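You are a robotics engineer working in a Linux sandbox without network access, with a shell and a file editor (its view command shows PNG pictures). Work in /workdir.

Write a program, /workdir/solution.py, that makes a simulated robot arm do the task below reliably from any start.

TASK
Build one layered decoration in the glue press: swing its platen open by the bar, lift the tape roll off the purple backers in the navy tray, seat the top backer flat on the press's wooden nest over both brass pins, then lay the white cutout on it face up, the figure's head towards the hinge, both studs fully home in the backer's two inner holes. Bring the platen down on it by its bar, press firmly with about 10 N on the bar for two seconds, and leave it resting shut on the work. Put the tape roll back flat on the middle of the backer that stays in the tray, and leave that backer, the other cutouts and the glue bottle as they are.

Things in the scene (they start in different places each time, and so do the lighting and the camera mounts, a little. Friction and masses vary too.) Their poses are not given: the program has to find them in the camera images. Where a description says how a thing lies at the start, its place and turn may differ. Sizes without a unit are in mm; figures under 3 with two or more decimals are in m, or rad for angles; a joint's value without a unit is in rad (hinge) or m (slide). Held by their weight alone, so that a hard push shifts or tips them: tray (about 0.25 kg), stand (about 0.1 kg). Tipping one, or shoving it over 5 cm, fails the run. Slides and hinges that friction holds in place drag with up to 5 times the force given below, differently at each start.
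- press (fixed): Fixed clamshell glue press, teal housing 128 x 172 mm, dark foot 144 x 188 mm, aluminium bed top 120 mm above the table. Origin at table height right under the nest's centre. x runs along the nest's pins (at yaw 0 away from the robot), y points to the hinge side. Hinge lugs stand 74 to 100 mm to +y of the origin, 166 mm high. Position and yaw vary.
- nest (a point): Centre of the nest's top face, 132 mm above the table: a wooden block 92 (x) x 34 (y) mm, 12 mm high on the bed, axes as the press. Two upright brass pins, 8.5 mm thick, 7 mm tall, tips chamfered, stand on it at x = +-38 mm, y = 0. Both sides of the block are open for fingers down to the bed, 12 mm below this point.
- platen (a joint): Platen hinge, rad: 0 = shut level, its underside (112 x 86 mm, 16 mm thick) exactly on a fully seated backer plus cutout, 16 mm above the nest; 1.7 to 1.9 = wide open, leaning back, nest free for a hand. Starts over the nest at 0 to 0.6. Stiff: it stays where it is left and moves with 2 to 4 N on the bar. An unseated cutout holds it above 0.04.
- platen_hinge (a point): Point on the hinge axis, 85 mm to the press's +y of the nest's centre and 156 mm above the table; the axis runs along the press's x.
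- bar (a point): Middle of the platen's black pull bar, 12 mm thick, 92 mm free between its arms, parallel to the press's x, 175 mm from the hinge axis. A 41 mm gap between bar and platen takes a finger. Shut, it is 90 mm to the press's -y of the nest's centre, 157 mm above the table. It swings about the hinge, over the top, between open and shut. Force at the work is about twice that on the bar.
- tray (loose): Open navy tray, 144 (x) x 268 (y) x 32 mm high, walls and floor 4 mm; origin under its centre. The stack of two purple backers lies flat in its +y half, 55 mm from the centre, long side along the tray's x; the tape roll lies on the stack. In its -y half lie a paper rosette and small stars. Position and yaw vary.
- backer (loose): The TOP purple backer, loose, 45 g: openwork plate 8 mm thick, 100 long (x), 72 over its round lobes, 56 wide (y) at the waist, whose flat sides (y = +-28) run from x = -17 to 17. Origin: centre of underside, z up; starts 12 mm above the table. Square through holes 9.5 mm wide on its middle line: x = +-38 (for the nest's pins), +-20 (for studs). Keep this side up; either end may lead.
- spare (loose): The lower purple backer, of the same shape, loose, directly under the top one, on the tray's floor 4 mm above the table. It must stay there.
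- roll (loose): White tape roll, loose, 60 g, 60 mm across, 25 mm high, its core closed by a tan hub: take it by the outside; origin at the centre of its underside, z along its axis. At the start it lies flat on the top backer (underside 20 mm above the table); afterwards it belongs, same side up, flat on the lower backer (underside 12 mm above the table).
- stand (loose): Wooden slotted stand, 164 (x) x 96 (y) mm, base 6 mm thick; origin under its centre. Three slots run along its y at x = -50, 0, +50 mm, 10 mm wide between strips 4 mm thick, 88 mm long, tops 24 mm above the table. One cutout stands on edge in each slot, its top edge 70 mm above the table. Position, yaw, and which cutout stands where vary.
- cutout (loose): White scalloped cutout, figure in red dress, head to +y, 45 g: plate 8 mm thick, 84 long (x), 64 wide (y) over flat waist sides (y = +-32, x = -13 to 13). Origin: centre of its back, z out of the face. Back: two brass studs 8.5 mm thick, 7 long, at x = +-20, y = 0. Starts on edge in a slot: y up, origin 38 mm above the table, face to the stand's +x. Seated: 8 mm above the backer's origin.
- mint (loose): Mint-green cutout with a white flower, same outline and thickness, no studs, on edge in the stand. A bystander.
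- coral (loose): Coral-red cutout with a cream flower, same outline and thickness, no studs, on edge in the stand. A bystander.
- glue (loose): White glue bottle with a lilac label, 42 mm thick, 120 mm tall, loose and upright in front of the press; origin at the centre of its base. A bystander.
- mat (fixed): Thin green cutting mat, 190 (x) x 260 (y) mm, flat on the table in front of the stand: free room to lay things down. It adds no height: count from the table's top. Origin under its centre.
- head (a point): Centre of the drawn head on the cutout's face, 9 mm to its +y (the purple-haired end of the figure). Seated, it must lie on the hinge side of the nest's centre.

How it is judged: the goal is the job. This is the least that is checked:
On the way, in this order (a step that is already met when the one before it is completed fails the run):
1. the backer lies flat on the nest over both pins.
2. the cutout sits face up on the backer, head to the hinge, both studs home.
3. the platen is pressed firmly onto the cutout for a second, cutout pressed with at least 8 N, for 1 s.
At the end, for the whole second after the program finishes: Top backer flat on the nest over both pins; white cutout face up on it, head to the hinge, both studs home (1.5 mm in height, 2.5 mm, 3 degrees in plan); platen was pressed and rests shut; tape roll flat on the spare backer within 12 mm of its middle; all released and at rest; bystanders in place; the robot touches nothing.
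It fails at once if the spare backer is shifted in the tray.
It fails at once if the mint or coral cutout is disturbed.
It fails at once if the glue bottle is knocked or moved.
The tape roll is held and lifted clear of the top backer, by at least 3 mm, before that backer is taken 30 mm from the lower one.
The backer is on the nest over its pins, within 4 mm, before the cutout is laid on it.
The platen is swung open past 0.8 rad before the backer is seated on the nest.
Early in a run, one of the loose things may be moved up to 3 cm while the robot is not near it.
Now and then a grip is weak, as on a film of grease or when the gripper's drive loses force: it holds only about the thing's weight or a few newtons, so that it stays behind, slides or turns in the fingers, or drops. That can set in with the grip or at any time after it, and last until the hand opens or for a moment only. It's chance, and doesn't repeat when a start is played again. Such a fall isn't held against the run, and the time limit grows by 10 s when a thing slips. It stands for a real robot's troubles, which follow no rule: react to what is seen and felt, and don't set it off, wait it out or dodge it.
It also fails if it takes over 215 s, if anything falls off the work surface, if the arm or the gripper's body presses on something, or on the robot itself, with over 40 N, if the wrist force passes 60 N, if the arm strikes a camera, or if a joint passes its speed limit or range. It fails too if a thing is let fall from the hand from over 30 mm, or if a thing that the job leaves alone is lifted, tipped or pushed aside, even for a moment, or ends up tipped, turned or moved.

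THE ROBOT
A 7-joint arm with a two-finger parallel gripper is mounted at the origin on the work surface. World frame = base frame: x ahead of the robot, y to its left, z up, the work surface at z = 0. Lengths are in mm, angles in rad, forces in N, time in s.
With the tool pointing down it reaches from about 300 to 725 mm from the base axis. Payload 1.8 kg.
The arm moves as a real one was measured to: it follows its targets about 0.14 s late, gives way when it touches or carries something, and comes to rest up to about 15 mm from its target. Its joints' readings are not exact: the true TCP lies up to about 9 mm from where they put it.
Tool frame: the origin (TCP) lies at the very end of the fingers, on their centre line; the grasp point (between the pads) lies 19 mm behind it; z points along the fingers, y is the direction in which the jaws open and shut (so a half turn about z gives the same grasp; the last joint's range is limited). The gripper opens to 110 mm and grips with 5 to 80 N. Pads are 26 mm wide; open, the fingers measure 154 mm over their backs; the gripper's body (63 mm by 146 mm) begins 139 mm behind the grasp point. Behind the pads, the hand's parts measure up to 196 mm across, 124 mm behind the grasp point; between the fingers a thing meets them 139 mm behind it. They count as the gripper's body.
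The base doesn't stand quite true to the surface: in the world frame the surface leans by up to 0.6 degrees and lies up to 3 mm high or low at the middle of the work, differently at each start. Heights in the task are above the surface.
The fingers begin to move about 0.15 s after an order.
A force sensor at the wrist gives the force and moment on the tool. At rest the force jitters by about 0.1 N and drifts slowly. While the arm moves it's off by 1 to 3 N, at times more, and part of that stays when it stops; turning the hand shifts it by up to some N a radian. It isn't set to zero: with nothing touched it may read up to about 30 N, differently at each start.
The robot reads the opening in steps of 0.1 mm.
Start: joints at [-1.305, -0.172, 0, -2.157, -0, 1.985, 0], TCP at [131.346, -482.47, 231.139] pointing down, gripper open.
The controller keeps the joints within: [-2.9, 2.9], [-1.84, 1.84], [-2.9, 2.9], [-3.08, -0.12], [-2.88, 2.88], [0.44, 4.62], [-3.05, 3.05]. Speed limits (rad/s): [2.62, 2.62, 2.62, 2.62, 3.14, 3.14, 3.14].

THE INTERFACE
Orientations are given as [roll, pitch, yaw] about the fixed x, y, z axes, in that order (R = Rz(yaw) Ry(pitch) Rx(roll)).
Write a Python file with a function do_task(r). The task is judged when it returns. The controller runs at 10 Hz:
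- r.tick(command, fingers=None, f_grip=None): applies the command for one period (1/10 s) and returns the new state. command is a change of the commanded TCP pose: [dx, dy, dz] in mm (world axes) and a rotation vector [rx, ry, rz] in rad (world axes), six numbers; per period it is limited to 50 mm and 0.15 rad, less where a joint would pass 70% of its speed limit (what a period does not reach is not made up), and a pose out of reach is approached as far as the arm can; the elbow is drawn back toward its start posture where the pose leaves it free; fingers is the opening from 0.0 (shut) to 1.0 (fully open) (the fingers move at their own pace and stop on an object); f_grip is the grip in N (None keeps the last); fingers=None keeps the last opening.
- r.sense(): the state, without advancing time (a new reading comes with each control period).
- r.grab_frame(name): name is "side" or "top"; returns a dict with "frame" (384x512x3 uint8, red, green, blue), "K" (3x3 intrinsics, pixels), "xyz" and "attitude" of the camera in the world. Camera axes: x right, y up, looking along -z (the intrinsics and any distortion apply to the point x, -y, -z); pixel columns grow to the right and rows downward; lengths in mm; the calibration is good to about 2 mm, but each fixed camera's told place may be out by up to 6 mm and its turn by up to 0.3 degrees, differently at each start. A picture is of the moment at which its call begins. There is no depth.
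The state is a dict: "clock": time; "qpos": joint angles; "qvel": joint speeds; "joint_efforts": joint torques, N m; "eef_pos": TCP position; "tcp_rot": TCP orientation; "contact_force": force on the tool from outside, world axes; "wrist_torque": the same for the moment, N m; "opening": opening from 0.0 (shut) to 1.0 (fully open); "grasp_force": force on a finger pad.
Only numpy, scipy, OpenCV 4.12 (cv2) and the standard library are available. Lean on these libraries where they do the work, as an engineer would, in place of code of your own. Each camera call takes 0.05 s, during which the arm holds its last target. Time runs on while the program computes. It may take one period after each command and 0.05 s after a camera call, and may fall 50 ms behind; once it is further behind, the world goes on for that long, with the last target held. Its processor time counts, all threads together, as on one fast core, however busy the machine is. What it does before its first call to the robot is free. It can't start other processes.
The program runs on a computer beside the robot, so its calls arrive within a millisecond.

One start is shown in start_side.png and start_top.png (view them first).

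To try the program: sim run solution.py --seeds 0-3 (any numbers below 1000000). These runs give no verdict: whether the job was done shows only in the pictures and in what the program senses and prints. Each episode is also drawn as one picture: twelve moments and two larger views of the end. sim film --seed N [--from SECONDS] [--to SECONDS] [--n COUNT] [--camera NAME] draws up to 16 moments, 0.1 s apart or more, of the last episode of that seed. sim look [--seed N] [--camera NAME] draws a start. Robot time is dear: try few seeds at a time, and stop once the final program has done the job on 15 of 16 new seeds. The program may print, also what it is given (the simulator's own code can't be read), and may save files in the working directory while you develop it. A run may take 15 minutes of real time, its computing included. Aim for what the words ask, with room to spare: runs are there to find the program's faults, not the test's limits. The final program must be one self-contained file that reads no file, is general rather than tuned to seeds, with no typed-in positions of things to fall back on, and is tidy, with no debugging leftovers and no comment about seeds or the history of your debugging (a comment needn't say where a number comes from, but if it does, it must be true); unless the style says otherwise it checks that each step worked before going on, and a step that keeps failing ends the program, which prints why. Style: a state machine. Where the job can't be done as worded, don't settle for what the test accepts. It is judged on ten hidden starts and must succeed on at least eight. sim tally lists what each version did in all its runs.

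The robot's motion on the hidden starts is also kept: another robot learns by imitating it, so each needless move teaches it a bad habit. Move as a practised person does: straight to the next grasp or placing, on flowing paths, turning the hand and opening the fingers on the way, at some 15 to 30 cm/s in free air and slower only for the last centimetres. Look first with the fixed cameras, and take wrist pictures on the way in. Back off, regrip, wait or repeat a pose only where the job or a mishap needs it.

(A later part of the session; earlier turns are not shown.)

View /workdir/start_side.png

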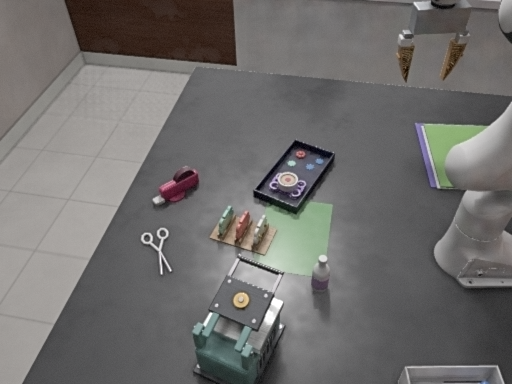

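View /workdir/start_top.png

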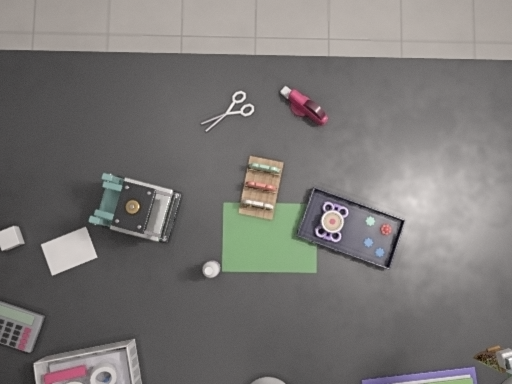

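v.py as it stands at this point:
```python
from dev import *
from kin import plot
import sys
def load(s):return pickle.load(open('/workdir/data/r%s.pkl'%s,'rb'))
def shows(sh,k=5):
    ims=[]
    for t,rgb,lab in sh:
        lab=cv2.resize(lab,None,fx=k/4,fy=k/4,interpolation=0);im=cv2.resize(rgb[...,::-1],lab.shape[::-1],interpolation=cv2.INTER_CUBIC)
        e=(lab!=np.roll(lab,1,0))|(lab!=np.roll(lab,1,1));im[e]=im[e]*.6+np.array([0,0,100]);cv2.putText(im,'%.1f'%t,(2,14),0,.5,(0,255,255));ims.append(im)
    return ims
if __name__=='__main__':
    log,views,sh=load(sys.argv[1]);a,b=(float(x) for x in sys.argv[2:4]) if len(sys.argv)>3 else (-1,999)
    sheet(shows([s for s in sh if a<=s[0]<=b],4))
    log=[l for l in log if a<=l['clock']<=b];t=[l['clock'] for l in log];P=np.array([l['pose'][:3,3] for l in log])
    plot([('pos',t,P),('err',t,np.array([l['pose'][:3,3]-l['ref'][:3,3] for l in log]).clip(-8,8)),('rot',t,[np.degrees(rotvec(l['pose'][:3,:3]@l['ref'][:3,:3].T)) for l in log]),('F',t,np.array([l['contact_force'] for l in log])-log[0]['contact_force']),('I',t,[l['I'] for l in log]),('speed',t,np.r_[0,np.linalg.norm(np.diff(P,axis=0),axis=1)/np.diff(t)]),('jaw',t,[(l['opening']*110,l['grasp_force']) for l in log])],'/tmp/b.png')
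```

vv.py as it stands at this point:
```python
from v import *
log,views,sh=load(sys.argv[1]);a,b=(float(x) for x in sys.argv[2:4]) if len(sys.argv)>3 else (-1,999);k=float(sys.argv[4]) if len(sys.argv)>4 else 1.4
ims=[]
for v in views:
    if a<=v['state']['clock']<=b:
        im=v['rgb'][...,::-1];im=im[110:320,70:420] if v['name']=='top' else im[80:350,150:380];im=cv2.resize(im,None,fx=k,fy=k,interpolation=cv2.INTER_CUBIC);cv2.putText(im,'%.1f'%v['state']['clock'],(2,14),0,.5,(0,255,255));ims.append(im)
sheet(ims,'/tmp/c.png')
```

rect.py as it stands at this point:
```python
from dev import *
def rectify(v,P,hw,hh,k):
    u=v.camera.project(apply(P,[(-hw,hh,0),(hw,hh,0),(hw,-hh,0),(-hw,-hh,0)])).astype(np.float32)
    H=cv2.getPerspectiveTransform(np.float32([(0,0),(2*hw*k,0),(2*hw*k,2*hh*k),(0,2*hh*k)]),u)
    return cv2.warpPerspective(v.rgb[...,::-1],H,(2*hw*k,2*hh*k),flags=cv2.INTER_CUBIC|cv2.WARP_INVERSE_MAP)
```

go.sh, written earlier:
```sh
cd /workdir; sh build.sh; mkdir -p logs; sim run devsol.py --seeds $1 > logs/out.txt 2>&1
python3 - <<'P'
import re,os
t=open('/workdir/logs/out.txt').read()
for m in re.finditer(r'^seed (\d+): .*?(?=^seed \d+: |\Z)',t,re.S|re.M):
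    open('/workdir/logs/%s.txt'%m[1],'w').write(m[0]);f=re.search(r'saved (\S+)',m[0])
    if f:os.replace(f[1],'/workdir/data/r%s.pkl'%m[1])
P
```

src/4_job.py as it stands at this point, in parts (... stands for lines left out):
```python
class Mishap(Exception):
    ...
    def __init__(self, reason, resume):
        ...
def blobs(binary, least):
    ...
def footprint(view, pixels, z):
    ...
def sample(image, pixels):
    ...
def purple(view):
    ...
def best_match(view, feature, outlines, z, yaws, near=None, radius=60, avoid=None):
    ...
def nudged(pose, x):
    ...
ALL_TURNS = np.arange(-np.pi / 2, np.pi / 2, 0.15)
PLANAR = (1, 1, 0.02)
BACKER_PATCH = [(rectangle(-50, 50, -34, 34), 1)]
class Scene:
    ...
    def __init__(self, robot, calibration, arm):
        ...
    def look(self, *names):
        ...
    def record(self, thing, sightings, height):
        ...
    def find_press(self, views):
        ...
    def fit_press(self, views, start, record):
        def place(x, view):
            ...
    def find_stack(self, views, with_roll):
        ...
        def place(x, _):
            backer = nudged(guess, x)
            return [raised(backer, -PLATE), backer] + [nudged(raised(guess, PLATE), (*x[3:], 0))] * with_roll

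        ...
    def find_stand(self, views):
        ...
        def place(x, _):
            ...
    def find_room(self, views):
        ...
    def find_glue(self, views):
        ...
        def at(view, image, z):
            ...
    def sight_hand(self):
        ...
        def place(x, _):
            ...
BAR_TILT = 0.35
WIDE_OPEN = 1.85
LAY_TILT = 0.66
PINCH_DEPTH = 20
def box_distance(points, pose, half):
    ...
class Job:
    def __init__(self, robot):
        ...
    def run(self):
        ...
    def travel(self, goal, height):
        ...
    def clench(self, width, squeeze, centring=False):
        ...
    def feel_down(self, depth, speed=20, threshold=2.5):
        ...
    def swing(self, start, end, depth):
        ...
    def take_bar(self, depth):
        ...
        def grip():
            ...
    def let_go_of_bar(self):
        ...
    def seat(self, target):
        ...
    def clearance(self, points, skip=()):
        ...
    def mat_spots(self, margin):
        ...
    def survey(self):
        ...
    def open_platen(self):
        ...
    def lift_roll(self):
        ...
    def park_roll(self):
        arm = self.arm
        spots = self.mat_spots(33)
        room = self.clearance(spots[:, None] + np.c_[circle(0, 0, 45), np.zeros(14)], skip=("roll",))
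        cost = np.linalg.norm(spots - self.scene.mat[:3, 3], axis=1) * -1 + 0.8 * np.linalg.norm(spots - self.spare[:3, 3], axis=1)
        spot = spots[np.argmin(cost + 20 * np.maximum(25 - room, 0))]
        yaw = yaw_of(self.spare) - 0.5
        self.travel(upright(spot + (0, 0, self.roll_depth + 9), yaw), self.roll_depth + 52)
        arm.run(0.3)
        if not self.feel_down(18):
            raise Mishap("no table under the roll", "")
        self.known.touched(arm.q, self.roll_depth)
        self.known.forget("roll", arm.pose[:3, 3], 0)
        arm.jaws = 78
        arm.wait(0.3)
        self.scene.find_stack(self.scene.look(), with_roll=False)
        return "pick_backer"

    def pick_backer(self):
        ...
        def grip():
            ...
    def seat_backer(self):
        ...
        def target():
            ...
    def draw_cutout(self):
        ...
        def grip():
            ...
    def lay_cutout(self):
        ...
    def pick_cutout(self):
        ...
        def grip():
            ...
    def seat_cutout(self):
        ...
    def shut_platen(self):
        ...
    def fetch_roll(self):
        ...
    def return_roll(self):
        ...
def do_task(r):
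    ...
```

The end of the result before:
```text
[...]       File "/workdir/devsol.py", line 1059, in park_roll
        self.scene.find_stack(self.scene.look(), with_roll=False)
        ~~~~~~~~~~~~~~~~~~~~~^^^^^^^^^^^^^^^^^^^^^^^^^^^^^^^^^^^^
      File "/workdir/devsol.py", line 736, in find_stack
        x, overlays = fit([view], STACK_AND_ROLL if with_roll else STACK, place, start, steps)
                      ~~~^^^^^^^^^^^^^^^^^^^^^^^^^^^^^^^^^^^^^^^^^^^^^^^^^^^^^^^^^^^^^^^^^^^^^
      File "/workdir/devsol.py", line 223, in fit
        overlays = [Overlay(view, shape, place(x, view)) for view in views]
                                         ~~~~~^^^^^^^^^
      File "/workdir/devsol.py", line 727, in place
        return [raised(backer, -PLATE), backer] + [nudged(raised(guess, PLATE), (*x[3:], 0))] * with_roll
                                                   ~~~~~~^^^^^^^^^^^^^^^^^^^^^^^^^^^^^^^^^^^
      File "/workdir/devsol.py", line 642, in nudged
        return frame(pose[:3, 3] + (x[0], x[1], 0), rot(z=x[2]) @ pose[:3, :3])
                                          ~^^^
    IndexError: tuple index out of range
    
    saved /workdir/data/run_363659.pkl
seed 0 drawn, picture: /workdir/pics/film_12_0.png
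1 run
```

```bash
cd /workdir; python3 - <<'E'
s=open('src/4_job.py').read()
s=s.replace("return [raised(backer, -PLATE), backer] + [nudged(raised(guess, PLATE), (*x[3:], 0))] * with_roll","poses = [raised(backer, -PLATE), backer]\n            return poses + [nudged(raised(guess, PLATE), (*x[3:], 0))] if with_roll else poses")
s=s.replace("self.roll_depth + 9), yaw)","self.roll_depth + 12), yaw)").replace("self.feel_down(18)","self.feel_down(20)")
open('src/4_job.py','w').write(s)
E
cat > L <<'E'
#!/bin/sh
sed 's/np.float..//g;s/array//g' /workdir/logs/$1.txt | grep -vE "${2:-XXXX}"
E
chmod +x L; sh go.sh 0; ./L 0 | sed -n '/park_roll/,$p'; python3 v.py 0 12 99; python3 vv.py 0 15 99
```

View /tmp/c.png

View /tmp/b.png

```text
     14.2 s  park_roll
    touch [435.1 -94.5   5.1] 4.1 3.1
      update [0.5] [1.01]
    stack 0.7913942
    backer [('side', ([ 591.1, -234.1,   12. ]), (-0.111)), ('top', ([ 590.3, -235. ,   12. ]), (-0.124))]
      update [0. 0.] [9.91 6.74]
      update [-0.34 -0.3 ] [0.9  0.66]
     16.6 s  pick_backer
    hand [ 578. -224.   52.] [0.6 0.3] 0.81
      update [-0.2   0.11] [0.36 0.46]
    clench 52.772126696832586 44.99953016638756
    in hand [-0.15 -0.28  0.   -0.   -0.   -0.  ]
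     19.7 s  seat_backer
    hand [543. 209. 168.] [-0.1  2.9] 0.79
      update [0.03 1.4 ] [0.49 0.64]
    touch [540.3 216.4 135.8] 4.9 0.8
      seat [ 0.637 -0.233  1.727 -0.001 -0.001  0.002] [-0.3  3.6 -0.7]
      seat [ 0.553 -0.273  1.629 -0.    -0.001  0.002] [-0.4  3.8  2.1]
      seat [ 0.526 -0.276  1.62  -0.    -0.001  0.002] [0.1 4.1 2.2]
      seat [ 0.512 -0.283  1.627 -0.    -0.     0.002] [0.2 3.8 1.2]
      seat [ 0.509 -0.283  1.638 -0.    -0.     0.002] [0.6 4.1 0.6]
      seat [ 0.512 -0.286  1.647 -0.    -0.     0.002] [0.7 4.  0.9]
      seat [ 0.514 -0.296  1.643 -0.    -0.     0.002] [0.5 4.2 1. ]
      seat [ 0.514 -0.289  1.642 -0.     0.     0.002] [0.2 4.1 1. ]
     25.1 s  draw_cutout
    hand [638. -58. 104.] [-0. -2.] 0.83
      update [ 0.02 -0.77] [0.32 0.44]
    clench 6.697556561085973 19.999892706109677
     29.6 s  lay_cutout
    lay [153.12   0.85 479.58  16.99   0.    30.34 346.74]
    touch [458.7  38.4  35.3] 8.6 -0.4
    lying [ 8.10515124 -3.35584583  0.02765287]
    cutout [('top', ([462.1,  36.1,   7. ]), (0.878))]
      update [0. 0.] [10.92 10.94]
     33.5 s  pick_cutout
    hand [457.  35.  46.] [-0.2 -0.3] 0.85
      update [ 0.07 -0.12] [0.37 0.44]
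    clench 60.73990950226244 44.99954214967147
    in hand [ 1.38 -1.22 -0.87 -0.01 -0.01  0.  ]
     36.1 s  seat_cutout
    touch [541.1 216.1 141.7] 4.1 3.1
      seat [ 0.759 -0.261 -0.228 -0.003  0.004  0.001] [ 0.8  4.3 -0.9]
      seat [ 0.71  -0.28  -0.292 -0.003  0.004  0.001] [0.7 4.2 0.1]
      seat [ 0.706 -0.286 -0.303 -0.003  0.004  0.001] [0.6 4.1 0.4]
      seat [ 0.705 -0.303 -0.318 -0.004  0.004  0.003] [0.5 4.3 1.1]
      seat [ 0.705 -0.308 -0.336 -0.004  0.004  0.005] [0.4 4.4 1.2]
      seat [ 0.699 -0.312 -0.352 -0.004  0.004  0.005] [0.4 4.5 1.8]
      seat [ 0.707 -0.315 -0.364 -0.003  0.004  0.005] [0.2 4.3 2.4]
      seat [ 0.711 -0.312 -0.358 -0.003  0.004  0.005] [0.  4.2 2.2]
     40.7 s  shut_platen
    hand [570. 329. 354.] [-0.1 -0. ] 0.85
      update [ 0.05 -0.02] [0.49 0.63]
    clench 8.429683257918551 45.02500482805772
      swing [  1.84 177.18   0.     1.15   0.2    8.43]
      swing [  1.84 177.19   0.12   3.04  -0.38   8.43]
      swing [  1.84 177.22   0.51   3.58  -0.47   8.43]
      swing [  1.82 177.21   1.04   4.07  -0.99   8.43]
      swing [  1.79 177.17   1.68   4.45  -1.09   8.43]
      swing [  1.75 177.23   2.42   4.79  -0.77   8.43]
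      swing [  1.71 177.26   3.2    4.99  -0.98   8.43]
      swing [  1.65 177.2    3.92   5.88  -0.84   8.43]
      swing [  1.58 177.26   4.48   5.72  -1.31   8.43]
      swing [  1.5  177.54   4.85   6.11   0.86   8.43]
      swing [  1.42 177.89   5.02   3.95   0.33   8.43]
      swing [  1.34 178.02   5.02   3.97  -1.02   8.43]
      swing [  1.25 178.38   4.94   4.89   0.27   8.43]
      swing [  1.17 178.72   4.82   5.95   0.54   8.43]
      swing [  1.08 178.8    4.66   4.5    1.61   8.43]
      swing [  1.   179.04   4.46   3.55   1.48   8.43]
      swing [  0.91 179.31   4.22   3.84   2.81   8.43]
      swing [  0.82 179.56   3.96   4.24  -0.19   8.43]
      swing [  0.74 179.6    3.7    3.81  -0.35   8.43]
      swing [  0.65 179.55   3.42   3.36   1.86   8.43]
      swing [  0.57 179.58   3.14   2.05   0.74   8.43]
      swing [  0.5  179.54   2.98   4.13  -0.58   8.43]
      swing [  0.43 179.44   2.98   3.83  -0.45   8.43]
      swing [  0.37 179.28   3.11   2.99  -0.53   8.43]
      swing [  0.3  179.03   3.3    3.25  -1.35   8.43]
      swing [  0.24 178.68   3.52   3.22  -1.01   8.43]
      swing [  0.19 178.1    3.74   3.77  -2.07   8.43]
      swing [  0.14 177.63   3.94   2.44  -2.     8.43]
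      swing [  0.1  177.24   4.13   2.94  -4.07   8.43]
      swing [  0.07 176.94   4.33   2.7   -3.88   8.43]
      swing [  0.04 176.69   4.51   9.03  -1.03   8.43]
      swing [  0.04 176.67   5.01   8.76  -1.39   8.43]
    drag 3.303475231739416 5.2233047618599775
      press 6.6 [ 0.   0.  -6.5] [520.8 133.3 145.3]
      press 5.5 [ 0.   0.  -8.4] [520.7 133.3 145.2]
      press 6.6 [ 0.   0.  -9.9] [520.6 133.3 145.2]
      press 8.7 [  0.    0.  -10.6] [520.6 133.3 145.1]
      press 9.4 [  0.    0.  -10.9] [520.6 133.3 145.1]
      press 10.0 [  0.    0.  -11.1] [520.6 133.3 145.1]
      press 10.3 [  0.    0.  -11.1] [520.6 133.3 145.1]
      press 10.3 [  0.    0.  -11.1] [520.6 133.3 145.1]
      press 10.0 [  0.    0.  -11.2] [520.6 133.3 145.1]
      press 10.2 [  0.    0.  -11.2] [520.6 133.4 145.1]
      press 10.6 [  0.    0.  -11.1] [520.6 133.4 145.1]
      press 10.2 [  0.    0.  -11.2] [520.6 133.4 145.1]
      press 10.0 [  0.    0.  -11.3] [520.6 133.4 145.1]
      press 10.3 [  0.    0.  -11.3] [520.6 133.4 145.1]
      press 10.4 [  0.    0.  -11.3] [520.6 133.4 145.1]
      press 10.3 [  0.    0.  -11.3] [520.6 133.4 145.1]
      press 10.2 [  0.    0.  -11.4] [520.6 133.4 145.1]
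      press 10.3 [  0.    0.  -11.4] [520.6 133.4 145.1]
      press 10.3 [  0.    0.  -11.4] [520.6 133.4 145.1]
      press 10.4 [  0.    0.  -11.3] [520.6 133.4 145.1]
      press 10.3 [  0.    0.  -11.3] [520.6 133.4 145.1]
      press 10.2 [  0.    0.  -11.3] [520.6 133.4 145.1]
      press 10.3 [  0.    0.  -11.3] [520.6 133.4 145.1]
      press 10.4 [  0.    0.  -11.3] [520.6 133.4 145.1]
      press 10.4 [  0.    0.  -11.3] [520.6 133.4 145.1]
      press 10.3 [  0.    0.  -11.3] [520.6 133.4 145.1]
      press 10.3 [  0.    0.  -11.3] [520.6 133.4 145.1]
      press 10.2 [  0.    0.  -11.3] [520.6 133.4 145.1]
      press 10.4 [  0.    0.  -11.3] [520.6 133.4 145.1]
      press 10.0 [  0.    0.  -11.5] [520.6 133.4 145.1]
     50.3 s  fetch_roll
    clench 57.27565610859729 19.999261959601426
     53.1 s  return_roll
    touch [ 591.4 -234.4   19.2] 4.7 4.4
    saved /workdir/data/run_363659.pkl
seed 0 drawn, picture: /workdir/pics/film_13_0.png
1 run
```

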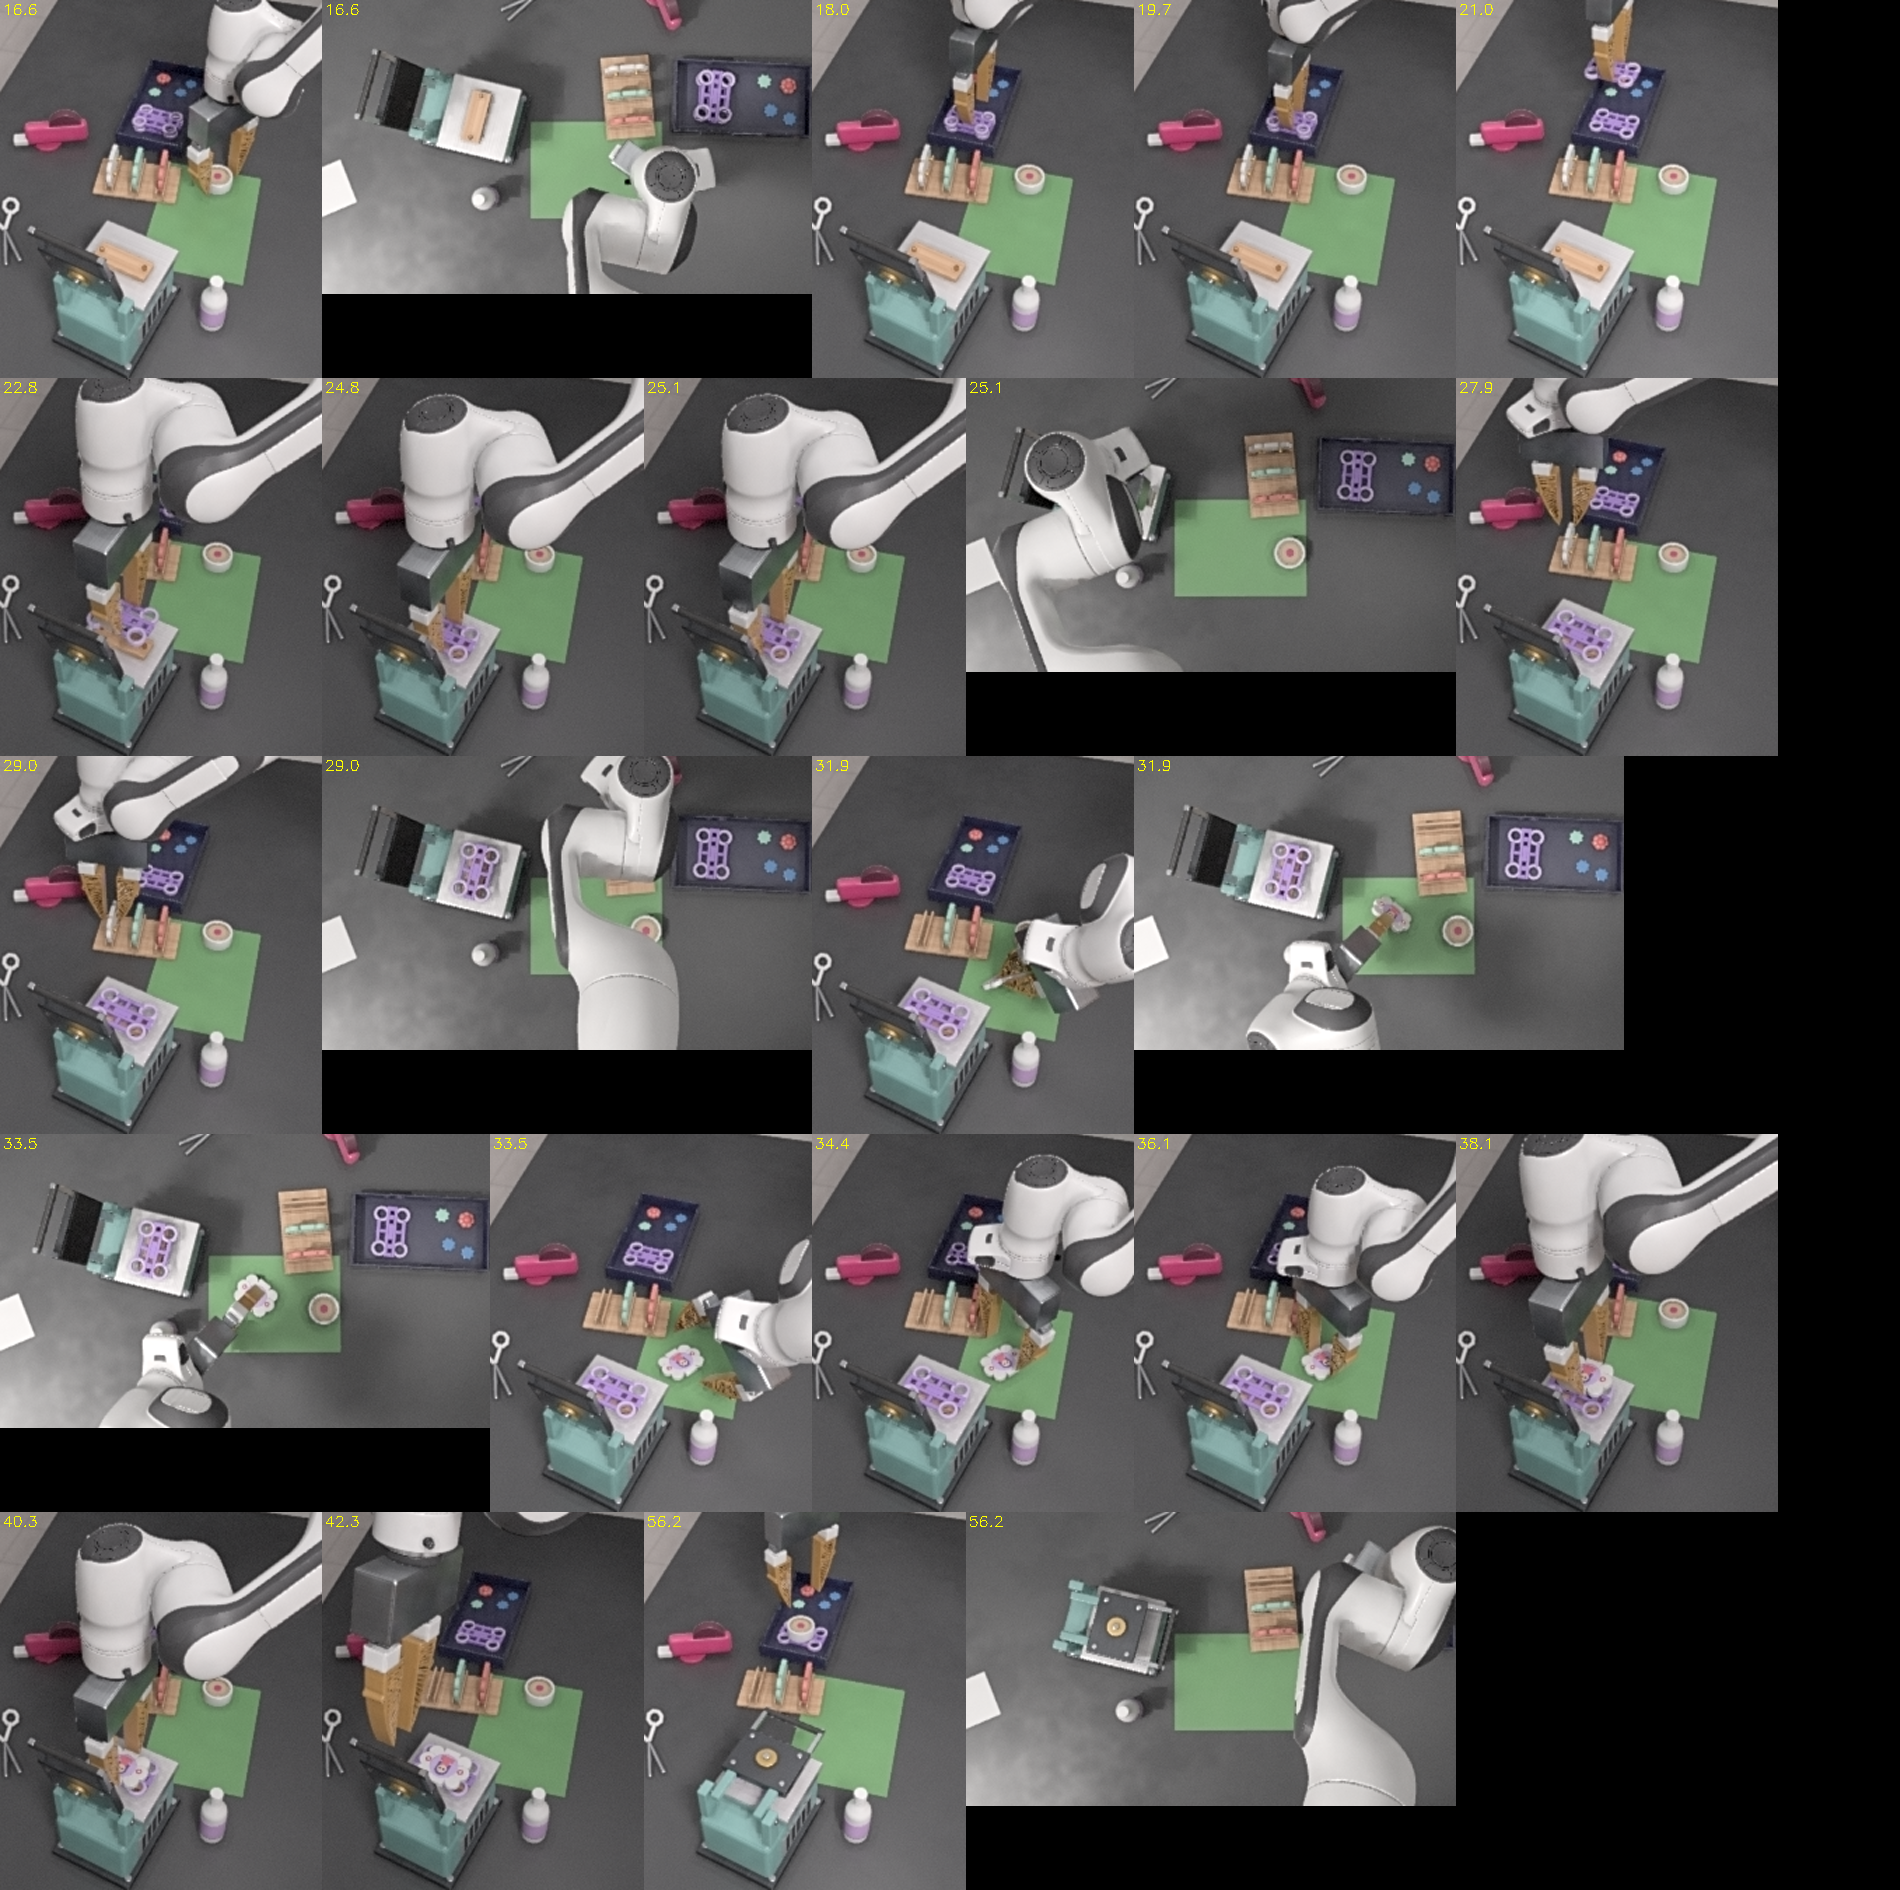

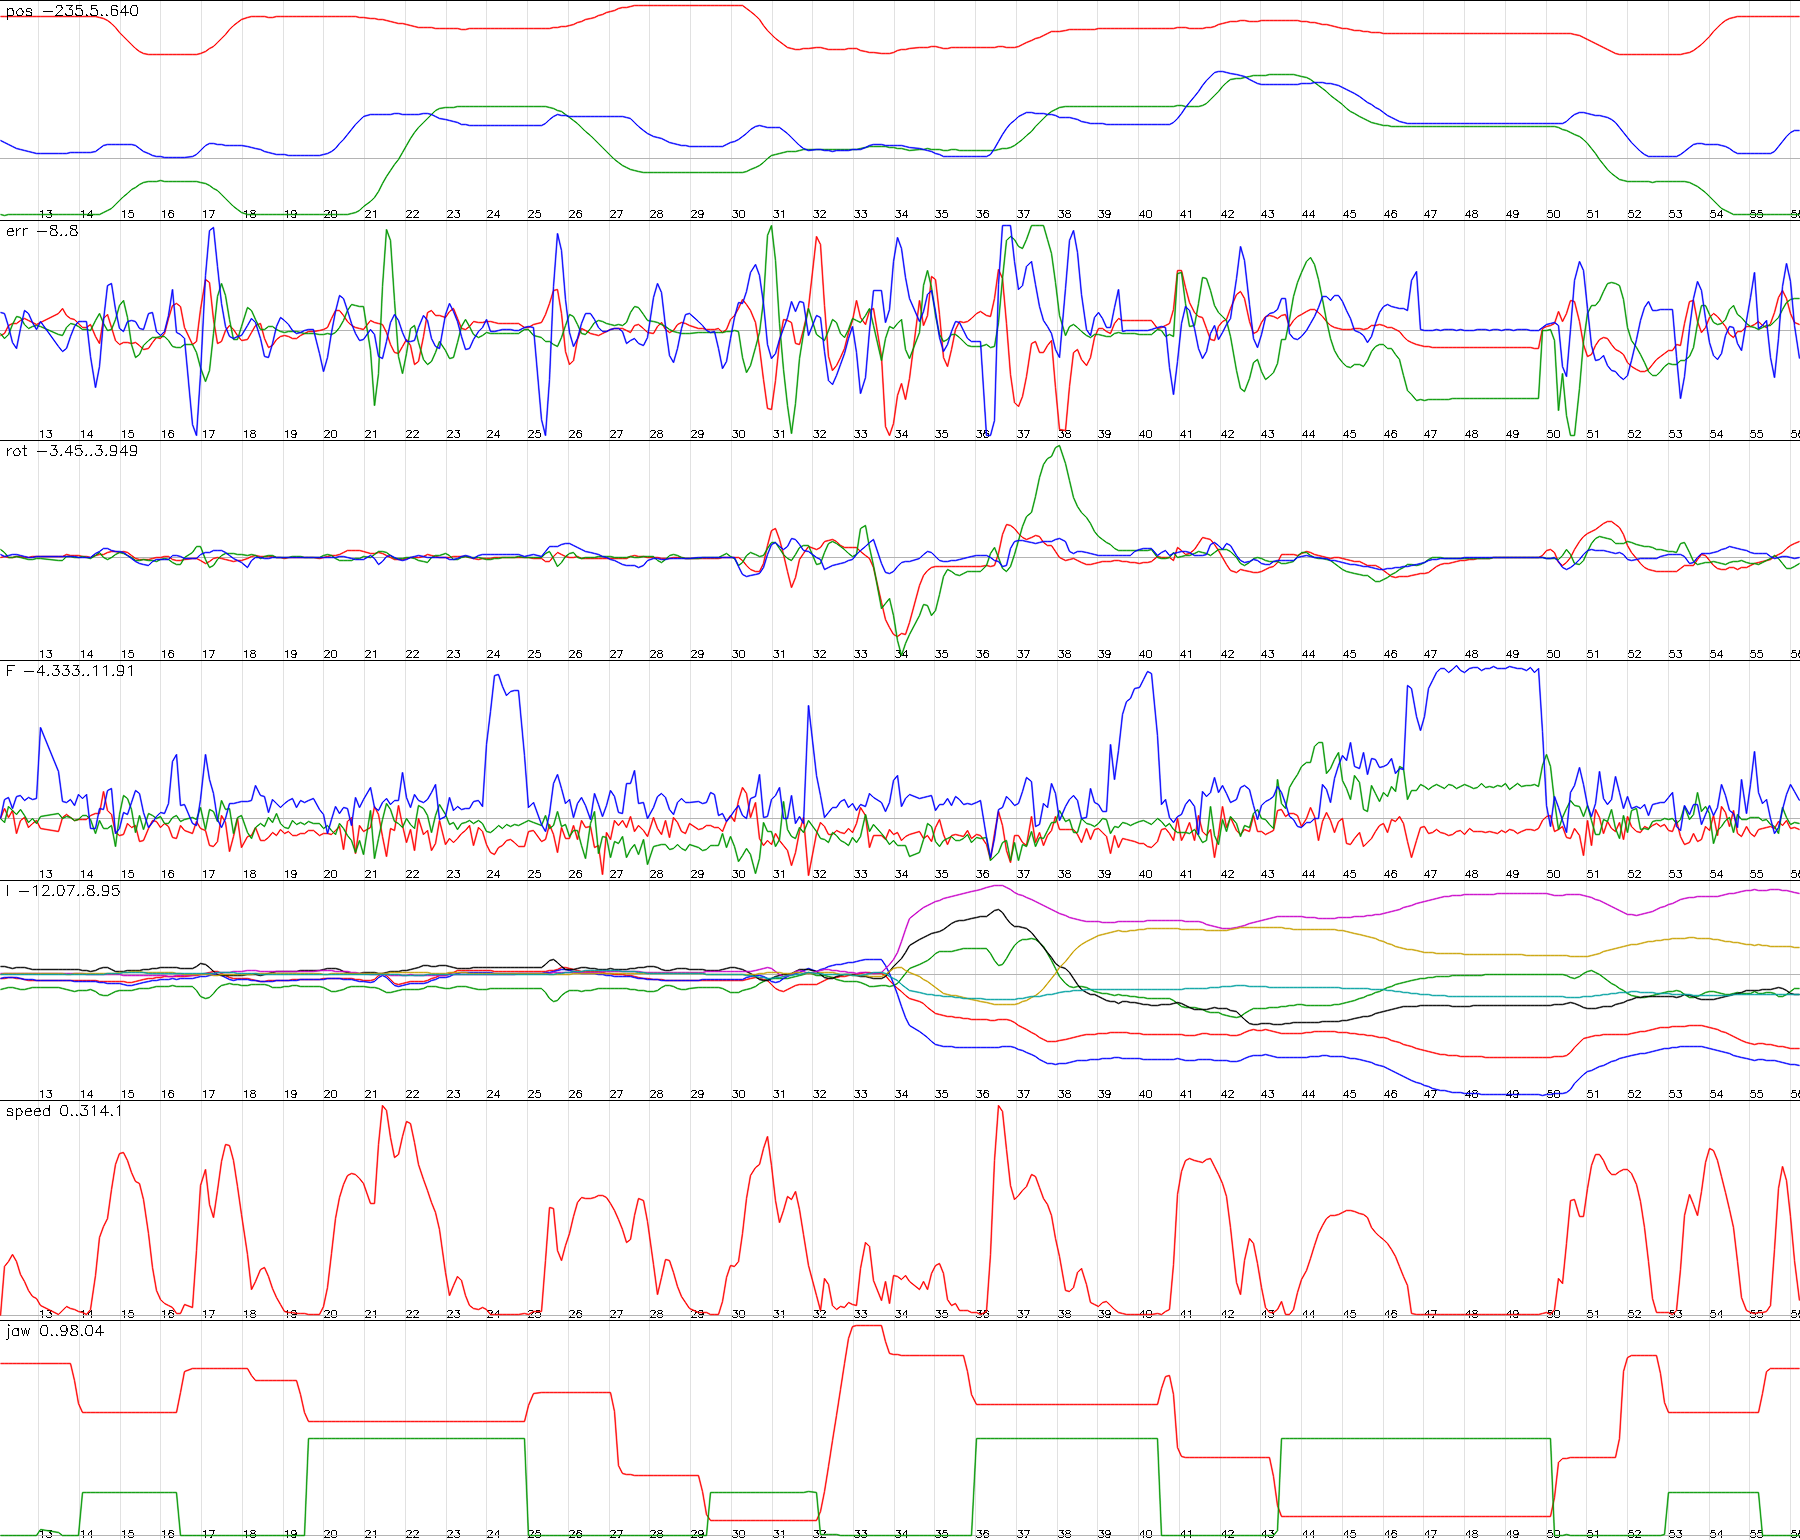

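```bash
cd /workdir; cat > z2.py <<'E'
from v import *
from rect import rectify
log,views,sh=load(0)
def V(t,n):
    v=min((v for v in views if v['name']==n),key=lambda v:abs(v['state']['clock']-t));return View(n,v['rgb'],Camera(v['K'],v['cam']))
N=flat(540.3,216.3,0,-.24)
ims=[rectify(V(42.3,'side'),N@frame((0,0,148)),60,50,5),rectify(V(33.5,'side'),flat(462,36,15,.878),60,50,5),rectify(V(33.5,'top'),flat(462,36,15,.878),60,50,5),
rectify(V(29,'top'),N@frame((0,0,140)),60,50,5),rectify(V(29,'side'),N@frame((0,0,140)),60,50,5),rectify(V(29,'top'),flat(590,-235,12,-.05),60,50,5),
rectify(V(16.6,'top'),N@frame((0,0,132)),60,50,5),rectify(V(21,'side'),N@frame((0,0,132)),60,50,5),rectify(V(38.1,'side'),N@frame((0,0,176)),60,50,5)]
sheet(ims)
E
python3 z2.py
```

View /tmp/a.png

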